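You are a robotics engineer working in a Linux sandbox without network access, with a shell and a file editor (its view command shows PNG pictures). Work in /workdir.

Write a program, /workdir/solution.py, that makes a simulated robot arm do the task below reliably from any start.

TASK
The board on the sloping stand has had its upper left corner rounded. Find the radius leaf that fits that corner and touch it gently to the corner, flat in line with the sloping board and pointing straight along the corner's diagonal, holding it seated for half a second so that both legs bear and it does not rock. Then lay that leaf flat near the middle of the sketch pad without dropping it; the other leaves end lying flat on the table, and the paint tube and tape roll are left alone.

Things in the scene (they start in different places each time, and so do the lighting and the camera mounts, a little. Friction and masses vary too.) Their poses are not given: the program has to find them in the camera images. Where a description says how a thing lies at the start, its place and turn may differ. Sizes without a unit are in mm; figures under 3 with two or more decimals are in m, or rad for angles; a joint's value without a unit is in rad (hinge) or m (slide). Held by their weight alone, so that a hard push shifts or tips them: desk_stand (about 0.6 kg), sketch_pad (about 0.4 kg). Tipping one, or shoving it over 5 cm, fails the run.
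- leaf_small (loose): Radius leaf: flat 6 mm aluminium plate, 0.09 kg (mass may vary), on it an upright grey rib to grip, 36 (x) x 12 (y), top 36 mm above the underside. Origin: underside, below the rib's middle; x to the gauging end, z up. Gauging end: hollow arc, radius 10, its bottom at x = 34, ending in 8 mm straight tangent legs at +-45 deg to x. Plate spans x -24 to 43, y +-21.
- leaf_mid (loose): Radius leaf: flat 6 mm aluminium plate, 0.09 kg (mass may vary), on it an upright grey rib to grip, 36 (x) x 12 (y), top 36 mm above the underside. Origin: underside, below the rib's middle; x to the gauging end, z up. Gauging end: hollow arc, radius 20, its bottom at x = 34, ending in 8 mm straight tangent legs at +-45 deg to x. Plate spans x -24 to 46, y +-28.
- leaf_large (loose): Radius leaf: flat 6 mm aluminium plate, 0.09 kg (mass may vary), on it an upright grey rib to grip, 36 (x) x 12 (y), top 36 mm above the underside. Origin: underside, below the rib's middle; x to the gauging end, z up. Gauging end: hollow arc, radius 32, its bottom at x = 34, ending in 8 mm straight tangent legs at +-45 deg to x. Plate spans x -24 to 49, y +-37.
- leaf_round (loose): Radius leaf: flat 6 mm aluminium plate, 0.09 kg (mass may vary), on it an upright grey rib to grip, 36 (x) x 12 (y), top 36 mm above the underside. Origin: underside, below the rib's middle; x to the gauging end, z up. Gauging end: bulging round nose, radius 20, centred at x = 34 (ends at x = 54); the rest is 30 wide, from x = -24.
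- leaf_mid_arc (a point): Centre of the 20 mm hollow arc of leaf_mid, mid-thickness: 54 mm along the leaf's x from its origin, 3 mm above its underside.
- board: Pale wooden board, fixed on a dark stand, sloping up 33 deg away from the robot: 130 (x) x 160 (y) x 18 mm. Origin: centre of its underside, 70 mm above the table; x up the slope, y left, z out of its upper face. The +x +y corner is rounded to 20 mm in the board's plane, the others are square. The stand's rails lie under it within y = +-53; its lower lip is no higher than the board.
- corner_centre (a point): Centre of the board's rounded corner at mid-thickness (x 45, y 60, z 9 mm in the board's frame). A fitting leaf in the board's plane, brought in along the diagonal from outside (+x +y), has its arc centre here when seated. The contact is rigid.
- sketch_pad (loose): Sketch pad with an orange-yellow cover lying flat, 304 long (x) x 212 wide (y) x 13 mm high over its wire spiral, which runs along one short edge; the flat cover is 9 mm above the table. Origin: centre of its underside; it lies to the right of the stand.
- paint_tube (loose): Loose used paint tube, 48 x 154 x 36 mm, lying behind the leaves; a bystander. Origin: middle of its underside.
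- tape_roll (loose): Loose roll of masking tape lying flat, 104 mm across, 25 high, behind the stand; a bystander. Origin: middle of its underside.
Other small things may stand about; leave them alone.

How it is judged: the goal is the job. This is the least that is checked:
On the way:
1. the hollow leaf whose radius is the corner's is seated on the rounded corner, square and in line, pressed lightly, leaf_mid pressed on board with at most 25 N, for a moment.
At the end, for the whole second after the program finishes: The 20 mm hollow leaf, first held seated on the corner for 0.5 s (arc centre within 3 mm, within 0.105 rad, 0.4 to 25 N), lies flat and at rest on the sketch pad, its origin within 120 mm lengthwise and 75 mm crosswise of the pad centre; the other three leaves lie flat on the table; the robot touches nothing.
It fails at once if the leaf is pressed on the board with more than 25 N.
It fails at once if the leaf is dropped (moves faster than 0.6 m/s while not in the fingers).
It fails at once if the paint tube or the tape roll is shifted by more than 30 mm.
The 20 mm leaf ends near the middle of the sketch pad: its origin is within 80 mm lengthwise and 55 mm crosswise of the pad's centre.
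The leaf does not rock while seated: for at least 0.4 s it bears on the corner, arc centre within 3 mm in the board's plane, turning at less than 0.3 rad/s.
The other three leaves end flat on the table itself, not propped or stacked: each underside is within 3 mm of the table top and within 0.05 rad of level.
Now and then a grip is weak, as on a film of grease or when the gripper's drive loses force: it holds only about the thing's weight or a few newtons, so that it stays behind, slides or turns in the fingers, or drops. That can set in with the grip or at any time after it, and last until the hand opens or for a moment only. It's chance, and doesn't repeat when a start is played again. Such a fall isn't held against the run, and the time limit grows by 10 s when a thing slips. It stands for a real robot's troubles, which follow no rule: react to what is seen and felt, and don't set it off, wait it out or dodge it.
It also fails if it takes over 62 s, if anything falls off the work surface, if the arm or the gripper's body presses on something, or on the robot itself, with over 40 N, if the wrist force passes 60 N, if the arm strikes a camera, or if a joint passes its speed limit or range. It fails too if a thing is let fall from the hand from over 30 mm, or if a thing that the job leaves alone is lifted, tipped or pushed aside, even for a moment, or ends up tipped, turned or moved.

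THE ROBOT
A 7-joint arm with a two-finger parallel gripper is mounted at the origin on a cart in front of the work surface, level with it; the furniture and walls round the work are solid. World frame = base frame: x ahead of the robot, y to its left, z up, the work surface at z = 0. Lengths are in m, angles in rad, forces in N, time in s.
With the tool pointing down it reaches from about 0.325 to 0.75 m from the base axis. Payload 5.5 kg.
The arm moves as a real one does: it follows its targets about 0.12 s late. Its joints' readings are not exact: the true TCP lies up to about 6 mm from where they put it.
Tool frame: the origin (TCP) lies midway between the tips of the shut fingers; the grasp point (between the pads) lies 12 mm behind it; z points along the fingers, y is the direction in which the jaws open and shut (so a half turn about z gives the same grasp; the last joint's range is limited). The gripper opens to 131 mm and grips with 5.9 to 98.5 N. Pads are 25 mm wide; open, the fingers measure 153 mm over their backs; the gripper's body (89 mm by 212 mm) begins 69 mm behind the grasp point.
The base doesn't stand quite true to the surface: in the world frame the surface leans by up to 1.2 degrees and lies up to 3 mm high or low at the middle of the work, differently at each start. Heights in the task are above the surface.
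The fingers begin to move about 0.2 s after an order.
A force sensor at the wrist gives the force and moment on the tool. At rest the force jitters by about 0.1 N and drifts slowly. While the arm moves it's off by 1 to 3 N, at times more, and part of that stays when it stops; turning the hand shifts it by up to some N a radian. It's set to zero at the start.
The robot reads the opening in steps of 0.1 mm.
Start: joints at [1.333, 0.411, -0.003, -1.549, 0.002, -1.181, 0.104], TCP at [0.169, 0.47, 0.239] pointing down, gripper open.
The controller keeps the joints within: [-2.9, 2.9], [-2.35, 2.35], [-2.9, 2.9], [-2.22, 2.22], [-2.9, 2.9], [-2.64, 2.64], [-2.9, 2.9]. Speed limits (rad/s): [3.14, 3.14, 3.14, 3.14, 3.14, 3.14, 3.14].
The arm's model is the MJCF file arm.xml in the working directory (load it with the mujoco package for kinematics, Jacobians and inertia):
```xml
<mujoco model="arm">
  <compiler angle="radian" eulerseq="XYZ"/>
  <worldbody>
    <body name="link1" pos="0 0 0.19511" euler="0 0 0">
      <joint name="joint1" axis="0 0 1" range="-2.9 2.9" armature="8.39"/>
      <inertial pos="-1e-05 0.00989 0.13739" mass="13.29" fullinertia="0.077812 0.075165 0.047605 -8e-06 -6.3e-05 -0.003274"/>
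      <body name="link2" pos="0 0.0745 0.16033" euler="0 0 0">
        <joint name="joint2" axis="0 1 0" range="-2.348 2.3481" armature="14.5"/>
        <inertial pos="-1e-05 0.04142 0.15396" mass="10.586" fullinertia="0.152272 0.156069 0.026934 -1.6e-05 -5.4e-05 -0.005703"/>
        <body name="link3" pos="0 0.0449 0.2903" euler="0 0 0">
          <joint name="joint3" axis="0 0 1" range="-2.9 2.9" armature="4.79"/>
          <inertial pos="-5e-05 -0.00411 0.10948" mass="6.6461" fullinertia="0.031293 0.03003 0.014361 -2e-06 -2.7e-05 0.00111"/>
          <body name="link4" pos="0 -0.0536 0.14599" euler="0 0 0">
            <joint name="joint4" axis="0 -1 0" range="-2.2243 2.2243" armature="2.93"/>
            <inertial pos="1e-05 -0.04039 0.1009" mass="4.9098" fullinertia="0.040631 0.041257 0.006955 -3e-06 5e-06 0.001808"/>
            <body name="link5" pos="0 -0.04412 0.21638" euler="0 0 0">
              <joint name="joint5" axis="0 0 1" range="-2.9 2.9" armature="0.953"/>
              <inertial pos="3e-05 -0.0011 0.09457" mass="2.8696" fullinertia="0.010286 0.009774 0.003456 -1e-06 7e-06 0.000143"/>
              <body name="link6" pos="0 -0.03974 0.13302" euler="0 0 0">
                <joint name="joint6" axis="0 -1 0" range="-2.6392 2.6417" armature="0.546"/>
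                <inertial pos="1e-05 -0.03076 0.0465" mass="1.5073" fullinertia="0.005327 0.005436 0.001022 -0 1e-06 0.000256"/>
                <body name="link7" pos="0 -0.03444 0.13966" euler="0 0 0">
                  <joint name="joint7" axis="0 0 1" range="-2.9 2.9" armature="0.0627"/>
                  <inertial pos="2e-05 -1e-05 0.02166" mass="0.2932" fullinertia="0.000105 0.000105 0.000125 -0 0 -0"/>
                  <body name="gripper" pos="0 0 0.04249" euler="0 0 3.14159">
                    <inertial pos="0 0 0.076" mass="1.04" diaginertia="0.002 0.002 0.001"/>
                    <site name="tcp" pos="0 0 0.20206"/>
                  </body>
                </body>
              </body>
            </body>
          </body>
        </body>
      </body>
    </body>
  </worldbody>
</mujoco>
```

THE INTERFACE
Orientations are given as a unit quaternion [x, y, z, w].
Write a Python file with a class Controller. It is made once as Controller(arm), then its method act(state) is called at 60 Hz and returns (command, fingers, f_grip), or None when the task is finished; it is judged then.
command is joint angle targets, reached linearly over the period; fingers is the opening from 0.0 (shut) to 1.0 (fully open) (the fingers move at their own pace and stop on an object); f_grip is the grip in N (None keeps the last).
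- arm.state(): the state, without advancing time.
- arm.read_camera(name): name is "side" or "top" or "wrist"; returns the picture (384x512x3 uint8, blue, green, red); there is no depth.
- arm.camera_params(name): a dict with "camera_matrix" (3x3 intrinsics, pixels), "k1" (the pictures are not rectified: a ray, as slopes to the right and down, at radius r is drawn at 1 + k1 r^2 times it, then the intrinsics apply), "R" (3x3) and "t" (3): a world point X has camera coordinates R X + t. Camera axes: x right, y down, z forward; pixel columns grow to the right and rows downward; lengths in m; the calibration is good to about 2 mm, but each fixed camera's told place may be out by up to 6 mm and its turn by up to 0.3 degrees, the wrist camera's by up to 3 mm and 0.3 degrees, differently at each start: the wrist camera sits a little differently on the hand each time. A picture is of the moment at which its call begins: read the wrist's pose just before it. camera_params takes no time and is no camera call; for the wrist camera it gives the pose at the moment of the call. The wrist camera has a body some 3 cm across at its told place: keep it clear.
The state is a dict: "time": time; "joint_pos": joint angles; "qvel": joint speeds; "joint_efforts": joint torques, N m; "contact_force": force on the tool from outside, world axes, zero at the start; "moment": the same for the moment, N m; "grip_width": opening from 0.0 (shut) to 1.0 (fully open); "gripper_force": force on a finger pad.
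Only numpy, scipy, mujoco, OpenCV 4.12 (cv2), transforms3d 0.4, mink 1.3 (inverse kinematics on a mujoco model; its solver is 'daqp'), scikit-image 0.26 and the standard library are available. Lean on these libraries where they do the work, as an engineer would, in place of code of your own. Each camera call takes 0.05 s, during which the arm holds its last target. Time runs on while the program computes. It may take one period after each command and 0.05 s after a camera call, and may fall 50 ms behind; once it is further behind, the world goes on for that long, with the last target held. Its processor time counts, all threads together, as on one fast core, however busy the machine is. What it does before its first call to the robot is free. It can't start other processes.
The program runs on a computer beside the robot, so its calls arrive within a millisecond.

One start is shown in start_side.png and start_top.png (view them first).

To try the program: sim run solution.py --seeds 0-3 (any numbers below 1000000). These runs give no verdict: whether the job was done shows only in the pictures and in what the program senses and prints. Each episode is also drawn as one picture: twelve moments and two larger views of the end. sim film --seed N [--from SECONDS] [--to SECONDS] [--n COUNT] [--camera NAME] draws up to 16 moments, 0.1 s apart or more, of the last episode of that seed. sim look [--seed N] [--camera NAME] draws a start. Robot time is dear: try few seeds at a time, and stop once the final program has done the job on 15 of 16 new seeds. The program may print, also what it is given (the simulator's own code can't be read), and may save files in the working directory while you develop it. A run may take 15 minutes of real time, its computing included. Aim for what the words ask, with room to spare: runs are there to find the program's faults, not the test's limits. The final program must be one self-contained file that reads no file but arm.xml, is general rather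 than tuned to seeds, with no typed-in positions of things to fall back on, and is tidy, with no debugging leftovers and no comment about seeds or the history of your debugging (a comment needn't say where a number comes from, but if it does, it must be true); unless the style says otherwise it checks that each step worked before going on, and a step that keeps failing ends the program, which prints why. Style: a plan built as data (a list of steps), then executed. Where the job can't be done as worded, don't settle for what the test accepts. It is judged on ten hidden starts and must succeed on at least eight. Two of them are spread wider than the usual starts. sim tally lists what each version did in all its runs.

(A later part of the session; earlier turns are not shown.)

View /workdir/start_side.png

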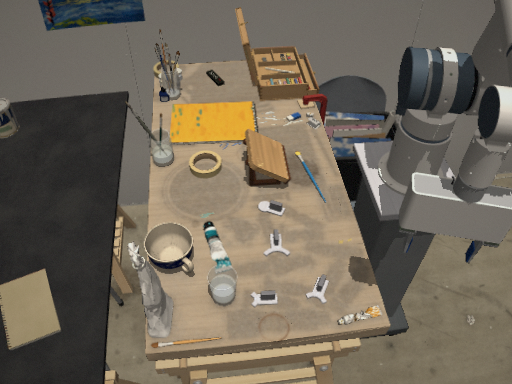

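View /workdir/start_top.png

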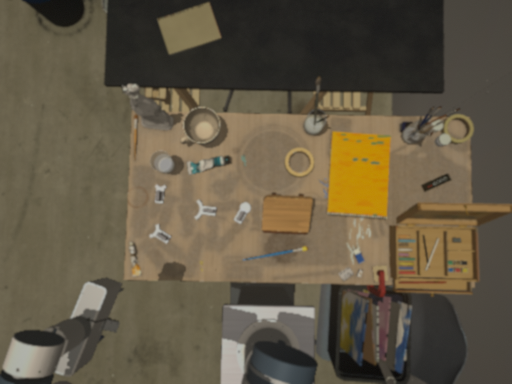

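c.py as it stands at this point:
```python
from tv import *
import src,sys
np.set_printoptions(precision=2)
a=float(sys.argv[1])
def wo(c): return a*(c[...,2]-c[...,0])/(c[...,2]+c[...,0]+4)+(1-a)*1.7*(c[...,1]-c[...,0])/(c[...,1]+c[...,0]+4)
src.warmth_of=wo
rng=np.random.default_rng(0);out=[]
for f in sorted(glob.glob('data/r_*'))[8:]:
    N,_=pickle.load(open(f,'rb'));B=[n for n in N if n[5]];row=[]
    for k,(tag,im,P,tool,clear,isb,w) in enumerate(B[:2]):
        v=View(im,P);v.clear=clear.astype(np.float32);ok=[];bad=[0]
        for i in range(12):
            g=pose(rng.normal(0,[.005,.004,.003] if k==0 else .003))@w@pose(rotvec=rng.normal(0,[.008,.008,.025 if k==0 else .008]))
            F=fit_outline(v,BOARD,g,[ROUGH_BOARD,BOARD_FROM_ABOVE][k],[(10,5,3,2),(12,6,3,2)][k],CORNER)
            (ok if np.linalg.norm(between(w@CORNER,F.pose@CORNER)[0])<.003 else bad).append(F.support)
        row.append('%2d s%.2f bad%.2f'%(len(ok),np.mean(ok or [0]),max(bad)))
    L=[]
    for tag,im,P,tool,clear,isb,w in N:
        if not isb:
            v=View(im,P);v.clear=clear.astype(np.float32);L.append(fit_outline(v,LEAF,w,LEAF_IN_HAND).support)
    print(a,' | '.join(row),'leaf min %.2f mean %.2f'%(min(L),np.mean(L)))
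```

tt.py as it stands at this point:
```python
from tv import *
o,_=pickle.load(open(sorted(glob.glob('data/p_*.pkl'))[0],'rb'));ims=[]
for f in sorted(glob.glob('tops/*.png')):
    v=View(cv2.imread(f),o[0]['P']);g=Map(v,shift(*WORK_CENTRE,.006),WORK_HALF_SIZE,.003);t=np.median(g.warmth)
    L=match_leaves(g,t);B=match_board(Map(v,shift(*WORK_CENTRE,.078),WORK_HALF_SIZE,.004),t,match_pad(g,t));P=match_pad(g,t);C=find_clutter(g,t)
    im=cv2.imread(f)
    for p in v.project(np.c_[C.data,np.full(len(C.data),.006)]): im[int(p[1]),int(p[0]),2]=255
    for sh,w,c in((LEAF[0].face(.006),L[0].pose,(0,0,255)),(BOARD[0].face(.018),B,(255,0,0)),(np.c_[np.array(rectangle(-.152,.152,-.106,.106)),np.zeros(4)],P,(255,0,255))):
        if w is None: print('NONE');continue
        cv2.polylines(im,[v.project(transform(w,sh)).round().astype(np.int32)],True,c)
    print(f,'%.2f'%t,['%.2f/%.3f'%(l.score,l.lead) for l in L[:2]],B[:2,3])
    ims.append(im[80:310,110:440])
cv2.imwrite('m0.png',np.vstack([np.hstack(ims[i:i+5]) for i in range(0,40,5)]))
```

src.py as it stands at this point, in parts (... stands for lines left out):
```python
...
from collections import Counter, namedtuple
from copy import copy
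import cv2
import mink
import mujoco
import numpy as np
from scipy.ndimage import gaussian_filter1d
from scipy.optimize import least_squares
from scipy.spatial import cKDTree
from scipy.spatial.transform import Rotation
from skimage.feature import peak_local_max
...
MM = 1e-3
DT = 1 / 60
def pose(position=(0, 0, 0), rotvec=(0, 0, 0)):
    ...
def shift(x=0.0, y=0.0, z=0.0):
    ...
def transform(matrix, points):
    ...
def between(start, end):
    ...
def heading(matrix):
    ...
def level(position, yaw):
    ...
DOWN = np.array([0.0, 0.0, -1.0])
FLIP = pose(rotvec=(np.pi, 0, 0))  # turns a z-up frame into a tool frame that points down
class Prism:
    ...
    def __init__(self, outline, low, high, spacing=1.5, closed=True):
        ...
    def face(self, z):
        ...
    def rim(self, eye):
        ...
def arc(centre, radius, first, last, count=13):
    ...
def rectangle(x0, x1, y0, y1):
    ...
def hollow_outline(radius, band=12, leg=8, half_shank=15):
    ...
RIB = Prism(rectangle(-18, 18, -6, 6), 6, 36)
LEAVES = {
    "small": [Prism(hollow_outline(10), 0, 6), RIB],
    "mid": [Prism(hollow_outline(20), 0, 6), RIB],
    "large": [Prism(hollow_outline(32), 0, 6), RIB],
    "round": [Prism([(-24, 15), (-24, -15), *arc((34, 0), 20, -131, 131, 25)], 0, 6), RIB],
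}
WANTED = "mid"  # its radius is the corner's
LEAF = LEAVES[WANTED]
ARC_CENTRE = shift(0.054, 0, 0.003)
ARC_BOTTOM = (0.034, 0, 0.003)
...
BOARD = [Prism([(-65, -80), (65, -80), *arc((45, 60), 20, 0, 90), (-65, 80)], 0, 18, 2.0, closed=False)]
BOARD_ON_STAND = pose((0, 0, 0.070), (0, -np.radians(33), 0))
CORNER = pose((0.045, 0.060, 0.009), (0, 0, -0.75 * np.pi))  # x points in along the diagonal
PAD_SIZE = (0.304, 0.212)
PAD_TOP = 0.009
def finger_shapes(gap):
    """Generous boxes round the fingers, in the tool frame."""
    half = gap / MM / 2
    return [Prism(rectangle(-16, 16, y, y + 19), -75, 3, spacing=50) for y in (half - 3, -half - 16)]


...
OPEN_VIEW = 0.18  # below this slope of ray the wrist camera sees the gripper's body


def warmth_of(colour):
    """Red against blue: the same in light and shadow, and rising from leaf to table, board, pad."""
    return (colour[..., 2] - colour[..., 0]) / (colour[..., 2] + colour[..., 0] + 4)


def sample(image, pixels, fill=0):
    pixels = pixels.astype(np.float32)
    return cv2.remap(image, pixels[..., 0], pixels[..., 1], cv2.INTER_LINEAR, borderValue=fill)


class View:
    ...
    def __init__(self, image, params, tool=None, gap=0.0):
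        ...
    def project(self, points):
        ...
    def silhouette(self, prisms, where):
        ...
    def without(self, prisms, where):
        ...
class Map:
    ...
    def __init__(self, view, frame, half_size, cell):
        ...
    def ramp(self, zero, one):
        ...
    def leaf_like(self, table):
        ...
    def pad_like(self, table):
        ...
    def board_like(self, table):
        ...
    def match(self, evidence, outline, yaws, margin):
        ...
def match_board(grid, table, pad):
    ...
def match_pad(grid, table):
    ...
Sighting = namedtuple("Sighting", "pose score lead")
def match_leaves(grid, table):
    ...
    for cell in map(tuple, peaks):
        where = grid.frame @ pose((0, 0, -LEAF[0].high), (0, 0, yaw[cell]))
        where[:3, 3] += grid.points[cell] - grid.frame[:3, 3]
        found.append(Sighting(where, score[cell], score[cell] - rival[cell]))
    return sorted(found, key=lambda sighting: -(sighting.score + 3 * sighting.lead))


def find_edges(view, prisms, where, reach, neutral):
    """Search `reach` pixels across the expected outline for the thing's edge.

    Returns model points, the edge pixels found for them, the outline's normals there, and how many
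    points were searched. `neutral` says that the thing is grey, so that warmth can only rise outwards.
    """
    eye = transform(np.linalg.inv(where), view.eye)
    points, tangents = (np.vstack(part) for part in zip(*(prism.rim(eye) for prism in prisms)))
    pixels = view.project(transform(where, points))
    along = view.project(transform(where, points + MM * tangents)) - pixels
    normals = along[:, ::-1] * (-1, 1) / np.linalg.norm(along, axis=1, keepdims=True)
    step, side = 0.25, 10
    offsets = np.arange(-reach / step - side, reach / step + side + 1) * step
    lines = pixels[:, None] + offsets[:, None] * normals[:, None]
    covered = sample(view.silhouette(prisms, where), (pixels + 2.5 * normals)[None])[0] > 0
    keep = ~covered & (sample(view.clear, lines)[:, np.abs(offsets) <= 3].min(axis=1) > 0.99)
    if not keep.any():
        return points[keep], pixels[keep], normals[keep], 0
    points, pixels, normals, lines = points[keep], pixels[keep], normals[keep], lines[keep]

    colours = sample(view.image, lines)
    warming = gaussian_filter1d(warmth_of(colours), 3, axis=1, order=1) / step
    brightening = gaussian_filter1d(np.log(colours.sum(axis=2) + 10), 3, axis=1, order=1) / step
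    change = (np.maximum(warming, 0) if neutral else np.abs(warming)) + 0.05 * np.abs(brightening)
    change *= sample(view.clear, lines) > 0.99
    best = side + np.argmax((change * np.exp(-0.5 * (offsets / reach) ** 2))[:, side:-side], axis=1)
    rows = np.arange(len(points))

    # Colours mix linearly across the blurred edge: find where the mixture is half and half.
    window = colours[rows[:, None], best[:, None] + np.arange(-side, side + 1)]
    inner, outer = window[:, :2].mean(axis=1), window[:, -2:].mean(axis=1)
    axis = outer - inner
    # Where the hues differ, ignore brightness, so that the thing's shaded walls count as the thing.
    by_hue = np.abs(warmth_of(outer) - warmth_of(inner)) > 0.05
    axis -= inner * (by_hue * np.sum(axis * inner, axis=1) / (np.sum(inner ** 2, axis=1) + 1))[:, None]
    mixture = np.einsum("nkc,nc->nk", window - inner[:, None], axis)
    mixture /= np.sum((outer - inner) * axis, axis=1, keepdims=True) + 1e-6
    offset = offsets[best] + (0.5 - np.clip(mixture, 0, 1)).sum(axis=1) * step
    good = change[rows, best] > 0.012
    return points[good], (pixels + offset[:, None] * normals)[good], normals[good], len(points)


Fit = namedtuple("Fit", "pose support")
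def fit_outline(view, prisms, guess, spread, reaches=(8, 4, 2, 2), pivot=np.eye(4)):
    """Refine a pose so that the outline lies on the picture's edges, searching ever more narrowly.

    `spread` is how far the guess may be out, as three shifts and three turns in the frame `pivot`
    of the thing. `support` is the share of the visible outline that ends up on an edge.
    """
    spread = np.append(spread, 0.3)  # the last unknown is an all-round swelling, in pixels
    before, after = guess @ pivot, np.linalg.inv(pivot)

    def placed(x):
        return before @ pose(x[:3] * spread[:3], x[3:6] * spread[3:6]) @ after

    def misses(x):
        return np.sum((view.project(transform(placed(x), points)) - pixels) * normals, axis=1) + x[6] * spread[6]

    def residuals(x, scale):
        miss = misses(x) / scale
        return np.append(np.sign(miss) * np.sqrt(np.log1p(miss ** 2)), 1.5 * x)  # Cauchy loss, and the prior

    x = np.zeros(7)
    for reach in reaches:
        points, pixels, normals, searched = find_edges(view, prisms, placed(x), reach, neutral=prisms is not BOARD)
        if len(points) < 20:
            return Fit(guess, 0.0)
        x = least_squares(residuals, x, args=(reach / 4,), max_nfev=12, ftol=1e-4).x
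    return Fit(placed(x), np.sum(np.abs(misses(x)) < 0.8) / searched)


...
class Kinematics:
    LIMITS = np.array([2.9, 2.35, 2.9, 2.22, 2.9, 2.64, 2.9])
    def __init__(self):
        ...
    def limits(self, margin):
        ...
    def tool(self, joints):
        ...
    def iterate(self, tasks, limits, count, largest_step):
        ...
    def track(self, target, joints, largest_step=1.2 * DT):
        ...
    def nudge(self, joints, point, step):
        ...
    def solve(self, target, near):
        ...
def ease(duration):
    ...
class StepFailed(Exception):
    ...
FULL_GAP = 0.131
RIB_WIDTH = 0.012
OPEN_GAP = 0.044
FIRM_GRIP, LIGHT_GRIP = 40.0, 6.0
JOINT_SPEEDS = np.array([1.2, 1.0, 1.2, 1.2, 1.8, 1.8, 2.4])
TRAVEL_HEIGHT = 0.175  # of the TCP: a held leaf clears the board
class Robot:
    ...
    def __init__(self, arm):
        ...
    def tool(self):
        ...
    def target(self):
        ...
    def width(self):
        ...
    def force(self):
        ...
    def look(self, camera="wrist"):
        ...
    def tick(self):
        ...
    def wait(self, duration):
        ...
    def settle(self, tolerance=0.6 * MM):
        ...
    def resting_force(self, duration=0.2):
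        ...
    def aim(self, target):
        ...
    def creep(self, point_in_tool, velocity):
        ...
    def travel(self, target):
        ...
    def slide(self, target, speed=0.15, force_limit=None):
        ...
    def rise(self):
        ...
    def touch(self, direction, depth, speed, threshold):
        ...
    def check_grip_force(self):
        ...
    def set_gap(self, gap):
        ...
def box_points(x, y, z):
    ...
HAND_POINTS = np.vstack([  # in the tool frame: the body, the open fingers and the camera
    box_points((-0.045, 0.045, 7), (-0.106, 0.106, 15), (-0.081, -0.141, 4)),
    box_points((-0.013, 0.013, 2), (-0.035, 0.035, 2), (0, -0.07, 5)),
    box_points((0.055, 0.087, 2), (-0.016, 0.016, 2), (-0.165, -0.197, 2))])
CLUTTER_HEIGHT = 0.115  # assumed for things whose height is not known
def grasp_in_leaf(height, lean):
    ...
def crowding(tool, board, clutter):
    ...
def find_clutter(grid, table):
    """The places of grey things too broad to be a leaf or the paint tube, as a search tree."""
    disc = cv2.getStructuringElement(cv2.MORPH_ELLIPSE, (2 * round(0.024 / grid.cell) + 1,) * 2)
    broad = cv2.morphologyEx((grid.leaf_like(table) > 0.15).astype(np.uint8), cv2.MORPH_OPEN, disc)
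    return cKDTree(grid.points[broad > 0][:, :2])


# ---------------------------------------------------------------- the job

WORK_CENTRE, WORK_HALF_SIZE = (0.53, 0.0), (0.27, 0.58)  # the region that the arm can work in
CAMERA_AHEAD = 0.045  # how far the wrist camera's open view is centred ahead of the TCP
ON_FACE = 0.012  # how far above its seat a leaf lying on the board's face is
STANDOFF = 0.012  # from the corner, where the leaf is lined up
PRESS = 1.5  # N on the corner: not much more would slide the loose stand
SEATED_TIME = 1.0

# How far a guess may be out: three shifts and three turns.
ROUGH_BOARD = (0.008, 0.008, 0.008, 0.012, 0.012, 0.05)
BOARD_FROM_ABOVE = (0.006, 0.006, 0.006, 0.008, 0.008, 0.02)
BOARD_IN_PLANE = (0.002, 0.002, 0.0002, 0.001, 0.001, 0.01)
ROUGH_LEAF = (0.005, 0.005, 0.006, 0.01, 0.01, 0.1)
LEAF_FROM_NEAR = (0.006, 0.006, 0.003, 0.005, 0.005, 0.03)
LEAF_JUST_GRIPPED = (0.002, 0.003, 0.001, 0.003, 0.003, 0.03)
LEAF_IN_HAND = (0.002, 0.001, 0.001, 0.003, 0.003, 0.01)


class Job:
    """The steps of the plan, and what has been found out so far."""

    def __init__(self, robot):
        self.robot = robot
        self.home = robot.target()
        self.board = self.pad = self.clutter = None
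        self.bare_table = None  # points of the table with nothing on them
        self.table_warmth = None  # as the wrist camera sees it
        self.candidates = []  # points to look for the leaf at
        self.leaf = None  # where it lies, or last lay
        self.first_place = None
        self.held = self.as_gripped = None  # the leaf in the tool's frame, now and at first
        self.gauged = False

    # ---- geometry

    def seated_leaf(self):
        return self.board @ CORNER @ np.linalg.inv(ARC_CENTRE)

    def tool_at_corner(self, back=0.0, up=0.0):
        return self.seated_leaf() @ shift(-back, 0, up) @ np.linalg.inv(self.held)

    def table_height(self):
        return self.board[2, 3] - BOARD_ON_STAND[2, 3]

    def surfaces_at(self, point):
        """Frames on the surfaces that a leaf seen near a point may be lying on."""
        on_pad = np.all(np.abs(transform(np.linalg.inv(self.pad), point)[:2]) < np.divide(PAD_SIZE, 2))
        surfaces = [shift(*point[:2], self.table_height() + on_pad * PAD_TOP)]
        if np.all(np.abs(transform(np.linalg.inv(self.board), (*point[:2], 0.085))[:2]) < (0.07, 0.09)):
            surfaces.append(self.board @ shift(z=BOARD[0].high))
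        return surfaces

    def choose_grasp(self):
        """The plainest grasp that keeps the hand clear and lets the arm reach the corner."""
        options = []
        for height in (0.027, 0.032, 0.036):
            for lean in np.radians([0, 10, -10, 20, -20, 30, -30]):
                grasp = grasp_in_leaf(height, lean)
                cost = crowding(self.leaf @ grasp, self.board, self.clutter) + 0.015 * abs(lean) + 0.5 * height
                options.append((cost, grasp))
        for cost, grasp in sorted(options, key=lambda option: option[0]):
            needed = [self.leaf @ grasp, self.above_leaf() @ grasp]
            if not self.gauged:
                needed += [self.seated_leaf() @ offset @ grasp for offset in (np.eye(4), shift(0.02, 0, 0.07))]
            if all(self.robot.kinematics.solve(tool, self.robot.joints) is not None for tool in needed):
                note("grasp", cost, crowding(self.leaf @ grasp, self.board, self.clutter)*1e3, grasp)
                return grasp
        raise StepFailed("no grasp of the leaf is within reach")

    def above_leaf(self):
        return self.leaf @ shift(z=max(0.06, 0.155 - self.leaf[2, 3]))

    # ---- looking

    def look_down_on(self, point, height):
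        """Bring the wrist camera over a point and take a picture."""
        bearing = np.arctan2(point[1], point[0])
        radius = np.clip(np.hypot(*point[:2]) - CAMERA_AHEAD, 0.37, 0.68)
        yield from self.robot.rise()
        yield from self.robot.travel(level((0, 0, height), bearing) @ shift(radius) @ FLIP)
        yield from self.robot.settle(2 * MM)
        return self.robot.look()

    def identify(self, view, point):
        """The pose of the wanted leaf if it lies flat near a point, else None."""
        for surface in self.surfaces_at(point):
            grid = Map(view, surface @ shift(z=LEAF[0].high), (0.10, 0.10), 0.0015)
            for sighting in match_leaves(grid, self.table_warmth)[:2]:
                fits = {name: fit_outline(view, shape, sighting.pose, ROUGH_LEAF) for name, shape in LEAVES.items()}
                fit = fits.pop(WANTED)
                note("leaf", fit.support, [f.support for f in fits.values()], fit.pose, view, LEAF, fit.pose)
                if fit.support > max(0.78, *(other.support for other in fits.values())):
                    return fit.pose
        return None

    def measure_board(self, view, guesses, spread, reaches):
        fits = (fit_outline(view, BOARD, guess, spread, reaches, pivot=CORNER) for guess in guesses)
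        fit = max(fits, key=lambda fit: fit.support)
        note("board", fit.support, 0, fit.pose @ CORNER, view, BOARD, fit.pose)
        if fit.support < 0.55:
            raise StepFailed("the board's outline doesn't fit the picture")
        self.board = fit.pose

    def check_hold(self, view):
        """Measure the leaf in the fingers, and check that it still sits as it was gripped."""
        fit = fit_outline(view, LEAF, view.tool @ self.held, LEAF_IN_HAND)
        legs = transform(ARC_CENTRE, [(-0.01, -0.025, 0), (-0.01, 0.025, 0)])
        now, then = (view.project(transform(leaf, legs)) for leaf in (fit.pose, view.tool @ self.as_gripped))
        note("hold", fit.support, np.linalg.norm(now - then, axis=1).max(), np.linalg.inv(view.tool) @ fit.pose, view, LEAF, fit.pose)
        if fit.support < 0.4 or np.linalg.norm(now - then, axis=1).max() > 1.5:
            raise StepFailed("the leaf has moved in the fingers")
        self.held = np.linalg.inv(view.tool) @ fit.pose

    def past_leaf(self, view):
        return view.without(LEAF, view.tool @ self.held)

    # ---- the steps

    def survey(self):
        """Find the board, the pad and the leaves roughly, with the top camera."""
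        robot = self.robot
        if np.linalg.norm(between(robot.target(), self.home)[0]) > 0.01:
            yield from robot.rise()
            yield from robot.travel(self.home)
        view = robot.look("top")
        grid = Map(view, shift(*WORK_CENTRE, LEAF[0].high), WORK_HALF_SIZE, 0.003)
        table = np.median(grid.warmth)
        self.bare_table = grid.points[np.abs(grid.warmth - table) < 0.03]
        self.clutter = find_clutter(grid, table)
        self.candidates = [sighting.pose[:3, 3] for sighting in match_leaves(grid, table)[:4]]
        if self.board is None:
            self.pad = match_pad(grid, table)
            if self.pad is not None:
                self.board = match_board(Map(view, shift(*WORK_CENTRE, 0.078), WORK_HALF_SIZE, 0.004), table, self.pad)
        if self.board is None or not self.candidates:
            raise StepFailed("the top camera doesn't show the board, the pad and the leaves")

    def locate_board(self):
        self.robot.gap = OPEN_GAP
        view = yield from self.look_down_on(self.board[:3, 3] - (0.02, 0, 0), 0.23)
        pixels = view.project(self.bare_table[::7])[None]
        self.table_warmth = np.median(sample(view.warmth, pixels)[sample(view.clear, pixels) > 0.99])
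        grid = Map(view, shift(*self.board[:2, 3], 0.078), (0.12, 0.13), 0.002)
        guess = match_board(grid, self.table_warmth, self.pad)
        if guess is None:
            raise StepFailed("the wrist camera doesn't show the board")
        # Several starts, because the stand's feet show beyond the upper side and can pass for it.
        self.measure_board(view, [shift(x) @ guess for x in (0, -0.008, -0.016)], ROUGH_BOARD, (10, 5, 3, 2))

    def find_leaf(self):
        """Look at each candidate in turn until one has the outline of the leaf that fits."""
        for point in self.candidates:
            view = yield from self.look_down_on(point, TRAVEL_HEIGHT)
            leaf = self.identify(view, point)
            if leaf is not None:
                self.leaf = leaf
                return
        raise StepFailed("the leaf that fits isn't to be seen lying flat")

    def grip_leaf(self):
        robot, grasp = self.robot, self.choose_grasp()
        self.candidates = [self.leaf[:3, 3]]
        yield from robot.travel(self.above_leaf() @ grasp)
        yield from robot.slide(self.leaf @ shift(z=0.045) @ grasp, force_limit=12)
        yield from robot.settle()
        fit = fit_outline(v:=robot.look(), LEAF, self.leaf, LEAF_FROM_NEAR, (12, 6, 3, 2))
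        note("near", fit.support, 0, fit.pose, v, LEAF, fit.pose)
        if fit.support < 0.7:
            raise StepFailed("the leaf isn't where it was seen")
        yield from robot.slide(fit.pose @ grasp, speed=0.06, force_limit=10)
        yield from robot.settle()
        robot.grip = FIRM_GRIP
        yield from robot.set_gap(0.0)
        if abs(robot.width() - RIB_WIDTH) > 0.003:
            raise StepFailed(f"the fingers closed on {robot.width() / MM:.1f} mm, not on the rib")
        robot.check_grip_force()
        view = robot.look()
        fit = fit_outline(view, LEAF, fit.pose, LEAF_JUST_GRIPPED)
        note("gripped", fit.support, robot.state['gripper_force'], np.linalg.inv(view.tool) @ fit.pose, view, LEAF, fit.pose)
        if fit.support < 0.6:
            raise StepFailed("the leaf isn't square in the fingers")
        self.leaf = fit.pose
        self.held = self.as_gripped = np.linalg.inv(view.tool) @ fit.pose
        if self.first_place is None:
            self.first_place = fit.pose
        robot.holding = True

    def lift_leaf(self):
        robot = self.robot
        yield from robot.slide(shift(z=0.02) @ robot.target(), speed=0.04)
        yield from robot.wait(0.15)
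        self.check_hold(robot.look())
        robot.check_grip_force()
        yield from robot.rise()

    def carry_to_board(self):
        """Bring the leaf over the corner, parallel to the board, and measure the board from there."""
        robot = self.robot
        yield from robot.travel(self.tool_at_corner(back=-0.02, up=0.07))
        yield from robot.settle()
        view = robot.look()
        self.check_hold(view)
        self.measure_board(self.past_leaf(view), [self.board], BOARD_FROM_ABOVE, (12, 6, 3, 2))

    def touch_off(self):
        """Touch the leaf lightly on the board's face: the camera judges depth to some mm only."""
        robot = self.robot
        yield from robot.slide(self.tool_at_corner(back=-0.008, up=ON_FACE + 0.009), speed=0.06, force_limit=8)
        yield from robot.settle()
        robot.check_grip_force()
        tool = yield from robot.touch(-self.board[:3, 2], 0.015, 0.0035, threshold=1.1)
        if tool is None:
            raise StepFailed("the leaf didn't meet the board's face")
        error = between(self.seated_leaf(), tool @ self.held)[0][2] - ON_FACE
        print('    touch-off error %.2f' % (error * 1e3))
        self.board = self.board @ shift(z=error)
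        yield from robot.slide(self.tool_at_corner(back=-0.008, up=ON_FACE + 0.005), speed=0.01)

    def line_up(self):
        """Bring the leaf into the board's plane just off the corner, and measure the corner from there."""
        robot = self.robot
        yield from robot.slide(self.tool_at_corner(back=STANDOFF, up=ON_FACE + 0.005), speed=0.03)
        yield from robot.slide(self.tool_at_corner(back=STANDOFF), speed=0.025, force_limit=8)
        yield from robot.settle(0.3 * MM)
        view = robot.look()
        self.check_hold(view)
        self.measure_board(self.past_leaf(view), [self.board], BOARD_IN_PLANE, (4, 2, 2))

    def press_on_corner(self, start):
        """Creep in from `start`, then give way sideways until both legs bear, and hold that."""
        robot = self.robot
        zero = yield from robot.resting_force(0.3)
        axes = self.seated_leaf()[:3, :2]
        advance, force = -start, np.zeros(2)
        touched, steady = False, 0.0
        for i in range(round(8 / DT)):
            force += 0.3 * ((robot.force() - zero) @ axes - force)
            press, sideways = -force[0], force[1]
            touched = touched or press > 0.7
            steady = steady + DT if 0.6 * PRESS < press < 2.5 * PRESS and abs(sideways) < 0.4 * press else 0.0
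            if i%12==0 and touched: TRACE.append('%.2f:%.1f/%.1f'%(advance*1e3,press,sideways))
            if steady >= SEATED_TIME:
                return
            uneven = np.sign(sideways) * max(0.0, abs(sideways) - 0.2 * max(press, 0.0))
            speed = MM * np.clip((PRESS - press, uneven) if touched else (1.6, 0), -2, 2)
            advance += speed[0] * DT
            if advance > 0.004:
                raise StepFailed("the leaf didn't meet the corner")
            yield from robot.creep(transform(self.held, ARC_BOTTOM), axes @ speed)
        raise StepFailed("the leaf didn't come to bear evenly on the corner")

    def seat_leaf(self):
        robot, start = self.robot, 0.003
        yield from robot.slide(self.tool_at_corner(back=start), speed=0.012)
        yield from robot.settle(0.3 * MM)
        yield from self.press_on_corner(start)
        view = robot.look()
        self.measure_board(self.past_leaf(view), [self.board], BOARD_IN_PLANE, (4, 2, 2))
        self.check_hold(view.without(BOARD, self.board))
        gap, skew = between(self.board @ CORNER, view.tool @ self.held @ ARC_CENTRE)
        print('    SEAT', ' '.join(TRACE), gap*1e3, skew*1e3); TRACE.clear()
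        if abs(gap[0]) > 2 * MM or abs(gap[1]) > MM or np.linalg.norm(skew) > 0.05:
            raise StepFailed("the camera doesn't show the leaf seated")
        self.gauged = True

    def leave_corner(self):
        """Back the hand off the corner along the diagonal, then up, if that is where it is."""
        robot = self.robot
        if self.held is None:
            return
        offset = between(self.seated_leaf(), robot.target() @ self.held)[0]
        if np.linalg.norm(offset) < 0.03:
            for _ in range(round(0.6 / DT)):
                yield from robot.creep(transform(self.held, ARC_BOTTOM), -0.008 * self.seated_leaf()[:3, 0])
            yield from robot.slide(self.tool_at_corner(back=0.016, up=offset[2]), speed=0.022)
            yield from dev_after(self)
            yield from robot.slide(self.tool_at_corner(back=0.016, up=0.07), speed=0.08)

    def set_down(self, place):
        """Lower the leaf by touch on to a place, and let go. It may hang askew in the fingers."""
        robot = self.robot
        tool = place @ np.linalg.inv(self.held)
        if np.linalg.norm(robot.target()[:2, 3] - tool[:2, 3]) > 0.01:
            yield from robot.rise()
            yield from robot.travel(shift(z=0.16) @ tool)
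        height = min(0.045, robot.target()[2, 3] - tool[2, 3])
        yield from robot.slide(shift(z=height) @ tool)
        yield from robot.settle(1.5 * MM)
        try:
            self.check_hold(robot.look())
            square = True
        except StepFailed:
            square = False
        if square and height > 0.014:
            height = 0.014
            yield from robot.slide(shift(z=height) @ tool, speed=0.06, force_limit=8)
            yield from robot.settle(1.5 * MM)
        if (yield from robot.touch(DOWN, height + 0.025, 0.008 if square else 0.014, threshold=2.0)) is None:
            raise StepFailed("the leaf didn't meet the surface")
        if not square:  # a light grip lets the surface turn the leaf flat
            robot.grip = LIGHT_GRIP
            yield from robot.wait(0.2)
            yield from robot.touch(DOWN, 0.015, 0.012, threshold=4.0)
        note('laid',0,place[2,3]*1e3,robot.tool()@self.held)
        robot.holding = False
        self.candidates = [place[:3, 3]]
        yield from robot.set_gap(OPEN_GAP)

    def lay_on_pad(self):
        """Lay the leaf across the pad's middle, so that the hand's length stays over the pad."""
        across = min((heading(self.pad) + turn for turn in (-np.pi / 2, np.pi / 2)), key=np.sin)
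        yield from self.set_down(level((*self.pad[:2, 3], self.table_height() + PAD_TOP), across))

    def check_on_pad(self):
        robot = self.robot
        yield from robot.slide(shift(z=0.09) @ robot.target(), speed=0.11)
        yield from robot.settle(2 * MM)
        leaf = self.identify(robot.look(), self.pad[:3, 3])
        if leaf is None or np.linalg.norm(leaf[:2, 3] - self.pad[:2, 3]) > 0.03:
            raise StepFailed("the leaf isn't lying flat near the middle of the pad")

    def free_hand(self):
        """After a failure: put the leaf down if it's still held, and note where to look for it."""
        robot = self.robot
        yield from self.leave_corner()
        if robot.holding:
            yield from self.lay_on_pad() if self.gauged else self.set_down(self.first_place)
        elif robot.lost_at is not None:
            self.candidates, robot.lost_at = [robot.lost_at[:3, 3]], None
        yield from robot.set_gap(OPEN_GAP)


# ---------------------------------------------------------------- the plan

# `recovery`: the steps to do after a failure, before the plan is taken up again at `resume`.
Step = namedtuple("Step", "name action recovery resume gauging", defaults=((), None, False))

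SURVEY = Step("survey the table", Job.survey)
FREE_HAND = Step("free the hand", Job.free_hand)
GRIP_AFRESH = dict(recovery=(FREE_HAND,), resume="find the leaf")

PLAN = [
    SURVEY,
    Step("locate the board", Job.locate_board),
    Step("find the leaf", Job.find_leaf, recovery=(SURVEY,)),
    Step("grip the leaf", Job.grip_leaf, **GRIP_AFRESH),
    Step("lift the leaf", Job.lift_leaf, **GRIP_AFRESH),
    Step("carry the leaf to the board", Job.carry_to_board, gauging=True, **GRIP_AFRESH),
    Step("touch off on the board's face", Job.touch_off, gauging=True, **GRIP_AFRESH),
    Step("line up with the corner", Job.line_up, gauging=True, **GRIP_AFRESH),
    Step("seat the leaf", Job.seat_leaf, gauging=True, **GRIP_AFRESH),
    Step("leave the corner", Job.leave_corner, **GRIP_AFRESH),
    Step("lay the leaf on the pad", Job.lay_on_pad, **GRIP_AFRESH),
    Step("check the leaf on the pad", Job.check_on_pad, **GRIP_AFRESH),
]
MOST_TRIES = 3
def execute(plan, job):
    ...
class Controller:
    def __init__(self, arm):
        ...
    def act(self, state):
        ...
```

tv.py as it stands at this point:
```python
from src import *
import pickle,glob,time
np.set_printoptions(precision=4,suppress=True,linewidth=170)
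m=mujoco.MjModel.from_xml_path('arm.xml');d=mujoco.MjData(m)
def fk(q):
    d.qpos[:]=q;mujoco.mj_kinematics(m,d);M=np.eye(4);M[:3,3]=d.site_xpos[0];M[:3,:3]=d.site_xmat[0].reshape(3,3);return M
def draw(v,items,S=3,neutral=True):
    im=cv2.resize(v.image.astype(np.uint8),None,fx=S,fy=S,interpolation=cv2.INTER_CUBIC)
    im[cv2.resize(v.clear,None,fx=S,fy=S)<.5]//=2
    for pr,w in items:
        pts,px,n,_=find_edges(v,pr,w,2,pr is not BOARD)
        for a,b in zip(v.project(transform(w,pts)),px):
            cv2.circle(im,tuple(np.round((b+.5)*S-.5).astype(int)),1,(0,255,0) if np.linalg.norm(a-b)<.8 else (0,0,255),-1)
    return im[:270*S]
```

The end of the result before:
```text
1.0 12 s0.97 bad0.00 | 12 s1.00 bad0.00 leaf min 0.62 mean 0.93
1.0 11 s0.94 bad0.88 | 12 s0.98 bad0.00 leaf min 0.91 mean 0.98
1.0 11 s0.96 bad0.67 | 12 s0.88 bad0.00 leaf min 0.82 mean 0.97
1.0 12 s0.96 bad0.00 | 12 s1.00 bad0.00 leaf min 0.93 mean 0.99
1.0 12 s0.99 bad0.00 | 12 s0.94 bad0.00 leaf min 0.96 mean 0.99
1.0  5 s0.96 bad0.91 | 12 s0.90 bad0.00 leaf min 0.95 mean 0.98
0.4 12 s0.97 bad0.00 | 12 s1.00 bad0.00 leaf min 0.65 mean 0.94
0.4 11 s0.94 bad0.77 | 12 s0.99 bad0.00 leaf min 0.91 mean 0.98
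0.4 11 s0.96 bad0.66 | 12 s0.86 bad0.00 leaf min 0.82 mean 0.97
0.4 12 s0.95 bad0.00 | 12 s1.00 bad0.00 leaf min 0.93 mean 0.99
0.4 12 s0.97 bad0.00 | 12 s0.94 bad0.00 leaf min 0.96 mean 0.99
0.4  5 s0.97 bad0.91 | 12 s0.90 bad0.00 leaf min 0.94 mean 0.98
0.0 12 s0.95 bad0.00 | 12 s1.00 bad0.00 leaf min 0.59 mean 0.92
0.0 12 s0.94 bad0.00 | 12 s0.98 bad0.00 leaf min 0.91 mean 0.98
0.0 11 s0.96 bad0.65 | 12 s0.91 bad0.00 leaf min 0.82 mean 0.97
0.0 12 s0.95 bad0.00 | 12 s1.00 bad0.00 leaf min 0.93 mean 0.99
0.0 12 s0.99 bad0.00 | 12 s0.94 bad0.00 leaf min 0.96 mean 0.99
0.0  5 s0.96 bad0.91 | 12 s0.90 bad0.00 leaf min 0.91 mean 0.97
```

```bash
cd /workdir; python - <<'E'
s=open('src.py').read()
def rep(a,b):
    global s
    assert s.count(a)==1,(s.count(a),a); s=s.replace(a,b)
a=s.index('    """Red against blue');b=s.index("def sample(")
s=s[:a]+'''    """Yellow against blue: the same in light and shadow, and rising from leaf to table, board, pad.

    Green counts for more than red, which is the first to saturate in strong light.
    """
    blue, green, red = np.moveaxis(colour, -1, 0)
    return 0.3 * (red - blue) / (red + blue + 4) + 1.2 * (green - blue) / (green + blue + 4)


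'''+s[b:]
rep("def find_edges(view, prisms, where, reach, neutral):","def find_edges(view, prisms, where, reach):")
rep("points were searched. `neutral` says that the thing is grey, so that warmth can only rise outwards.","points were searched.")
rep("    covered = sample(view.silhouette(prisms, where), (pixels","    silhouette = view.silhouette(prisms, where)\n    covered = sample(silhouette, (pixels")
rep("    if not keep.any():\n","    body = view.warmth[(silhouette > 0) & (view.clear > 0)]\n    if not keep.any() or not body.size:\n")
rep("        return points[keep], pixels[keep], normals[keep], 0\n","        return points[:0], pixels[:0], normals[:0], 0\n")
a=s.index("    colours = sample(view.image");b=s.index("    change *= sample")
s=s[:a]+'''    # The edge is where the warmth departs from the thing's own; a change of brightness helps a little.
    colours = sample(view.image, lines)
    unlike = np.minimum(np.abs(warmth_of(colours) - np.median(body)), 0.18)
    departing, brightening = (gaussian_filter1d(profile, 3, axis=1, order=1) / step
                              for profile in (unlike, np.log(colours.sum(axis=2) + 10)))
    change = np.maximum(departing, 0) + 0.05 * np.abs(brightening)
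'''+s[b:]
rep(", reach, neutral=prisms is not BOARD)",", reach)")
rep('''    """Generous boxes round the fingers''','''    """Boxes round the fingers''')
rep("rectangle(-16, 16, y, y + 19), -75, 3, spacing=50) for y in (half - 3, -half - 16)","rectangle(-13, 13, y, y + 13), -75, 0, spacing=50) for y in (half - 1, -half - 12)")
rep('''        fits = (fit_outline(view, BOARD, guess, spread, reaches, pivot=CORNER) for guess in guesses)
        fit = max(fits, key=lambda fit: fit.support)
''','''        fits = [fit_outline(view, BOARD, guess, spread, reaches, pivot=CORNER) for guess in guesses]
        upright = [fit for fit in fits if (fit.pose @ np.linalg.inv(BOARD_ON_STAND))[2, 2] > np.cos(0.05)]
        fit = max(upright, key=lambda fit: fit.support, default=Fit(self.board, 0.0))
''')
rep("fit.support < 0.55","fit.support < 0.65")
# looking from the heading the leaf is expected to have
a=s.index("    def look_down_on");b=s.index("    def identify")
s=s[:a]+'''    def look_down_on(self, place, height):
        """Take a picture from over a place, with the hand turned its way if the arm can do so."""
        robot = self.robot
        x, y = place[:2, 3]
        tool = level((x, y, height), heading(place)) @ shift(-CAMERA_AHEAD) @ FLIP
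        if robot.kinematics.solve(tool, robot.joints) is None:
            radius = np.clip(np.hypot(x, y) - CAMERA_AHEAD, 0.38, 0.66)
            tool = level((0, 0, height), np.arctan2(y, x)) @ shift(radius) @ FLIP
        yield from robot.rise()
        yield from robot.travel(tool)
        yield from robot.settle(2 * MM)
        return robot.look()

'''+s[b:]
rep("self.look_down_on(self.board[:3, 3] - (0.02, 0, 0), 0.23)","self.look_down_on(shift(-0.02) @ self.board, 0.23)")
rep("[sighting.pose[:3, 3] for sighting in","[sighting.pose for sighting in")
rep("# points to look for the leaf at","# poses at which to look for the leaf")
rep('''        for point in self.candidates:
            view = yield from self.look_down_on(point, TRAVEL_HEIGHT)
            leaf = self.identify(view, point)''','''        for place in self.candidates:
            view = yield from self.look_down_on(place, TRAVEL_HEIGHT)
            leaf = self.identify(view, place[:3, 3])''')
rep("self.candidates = [self.leaf[:3, 3]]","self.candidates = [self.leaf]")
rep("self.candidates = [place[:3, 3]]","self.candidates = [place]")
rep("[robot.lost_at[:3, 3]], None","[robot.lost_at], None")
rep("        self.check_hold(view.without(BOARD, self.board))\n","")
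rep('''            raise StepFailed("the camera doesn't show the leaf seated")
        self.gauged = True
''','''            raise StepFailed("the camera doesn't show the leaf seated")
''')
a=s.index("    def leave_corner");b=s.index("    def set_down")
s=s[:a]+'''    def back_off(self):
        """Draw the leaf away from the corner along the diagonal, if that is where it is."""
        robot = self.robot
        offset = between(self.seated_leaf(), robot.target() @ self.held)[0]
        if np.linalg.norm(offset) < 0.03 and offset[0] > -0.01:
            for _ in range(round(0.6 / DT)):
                yield from robot.creep(transform(self.held, ARC_BOTTOM), -0.008 * self.seated_leaf()[:3, 0])
            yield from robot.slide(self.tool_at_corner(back=0.016, up=offset[2]), speed=0.022)

    def leave_corner(self):
        """The seating counts only if the leaf is then seen not to have given way in the fingers."""
        yield from self.back_off()
        self.check_hold(self.robot.look())
        self.gauged = True

'''+s[b:]
rep("        yield from self.leave_corner()\n        if robot.holding:\n","        if self.held is not None:\n            yield from self.back_off()\n        if robot.holding:\n")
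rep('Job.leave_corner, **','Job.leave_corner, gauging=True, **')
rep('Step("locate the board", Job.locate_board),','Step("locate the board", Job.locate_board),')
open('src.py','w').write(s)
E
sed -i 's/,2,pr is not BOARD)/,2)/' tv.py; sed -i '/^src.warmth_of/d' c.py; python c.py 1;  python tt.py | awk '{printf "%s %s %s %s %s| ", $1,$3,$(NF-2),$(NF-1),$NF}'
```

View /workdir/m0.png

```text
1.0 12 s0.96 bad0.00 | 12 s1.00 bad0.00 leaf min 0.93 mean 0.98
1.0 12 s0.95 bad0.00 | 12 s0.99 bad0.00 leaf min 0.93 mean 0.98
1.0 11 s0.97 bad0.58 | 12 s0.84 bad0.00 leaf min 0.93 mean 0.99
1.0 12 s0.97 bad0.00 | 12 s1.00 bad0.00 leaf min 0.93 mean 0.99
1.0 12 s0.96 bad0.00 | 12 s0.94 bad0.00 leaf min 0.96 mean 0.99
1.0 12 s0.97 bad0.00 | 12 s0.90 bad0.00 leaf min 0.91 mean 0.97
tops/100.png ['0.54/-0.007', 0.538 -0.02 ]| tops/101.png ['0.76/0.048', '0.73/-0.020'] [0.514 0.004]| tops/102.png ['0.79/0.063', [ 0.49 -0.06]| tops/103.png ['0.79/0.052', [ 0.466 -0.076]| tops/104.png ['0.72/0.046', [ 0.578 -0.008]| tops/105.png ['0.69/0.025', '0.68/-0.035'] [0.534 0.004]| tops/106.png ['0.75/0.054', '0.73/-0.043'] [0.494 0.016]| tops/107.png ['0.69/0.032', '0.73/-0.031'] [0.406 0.004]| tops/108.png ['0.66/0.004', [0.414 0.02 ]| tops/109.png ['0.58/-0.033', 0.522 -0.12 ]| tops/110.png ['0.74/0.045', '0.70/-0.040'] [0.458 0.032]| tops/111.png ['0.68/0.030', [ 0.41 -0.016]| tops/112.png ['0.76/0.064', 0.462 -0.08 ]| tops/113.png ['0.77/0.053', [ 0.554 -0.064]| tops/114.png ['0.68/0.015', [ 0.514 -0.084]| tops/115.png ['0.71/0.035', [ 0.558 -0.044]| tops/116.png ['0.62/-0.011', [0.49 0. ]| tops/117.png ['0.73/0.050', '0.75/-0.011'] [0.47 0.012]| tops/118.png ['0.79/0.056', [ 0.538 -0.056]| tops/119.png ['0.69/0.025', '0.70/-0.017'] [0.558 0.012]| tops/120.png ['0.69/0.020', [ 0.498 -0.052]| tops/121.png ['0.80/0.077', '0.71/-0.043'] [0.43 0.016]| tops/122.png ['0.67/0.024', [ 0.546 -0.044]| tops/123.png ['0.74/0.053', '0.70/-0.026'] [0.466 0.036]| tops/124.png ['0.64/0.010', 0.538 -0.1 ]|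 tops/125.png ['0.68/0.017', [ 0.502 -0.088]| tops/126.png ['0.77/0.046', '0.74/-0.049'] [0.53 0.036]| tops/127.png ['0.74/0.065', [ 0.518 -0.028]| tops/128.png ['0.76/0.060', [ 0.514 -0.004]| tops/129.png ['0.73/0.046', [ 0.558 -0.068]| tops/130.png ['0.75/0.047', [ 0.546 -0.048]| tops/131.png ['0.77/0.042', [ 0.522 -0.048]| tops/132.png ['0.76/0.062', '0.70/-0.038'] [0.602 0.028]| tops/133.png ['0.75/0.047', '0.67/-0.034'] [0.59 0.028]| tops/134.png ['0.68/0.028', [ 0.47 -0.116]| tops/135.png ['0.76/0.065', [ 0.53 -0.012]| tops/136.png ['0.74/0.043', [ 0.574 -0.044]| tops/137.png ['0.64/0.006', [ 0.45 -0.04]| tops/138.png ['0.75/0.052', 0.482 -0.06 ]| tops/139.png ['0.76/0.036', '0.73/-0.031'] [0.542 0.036]|
```

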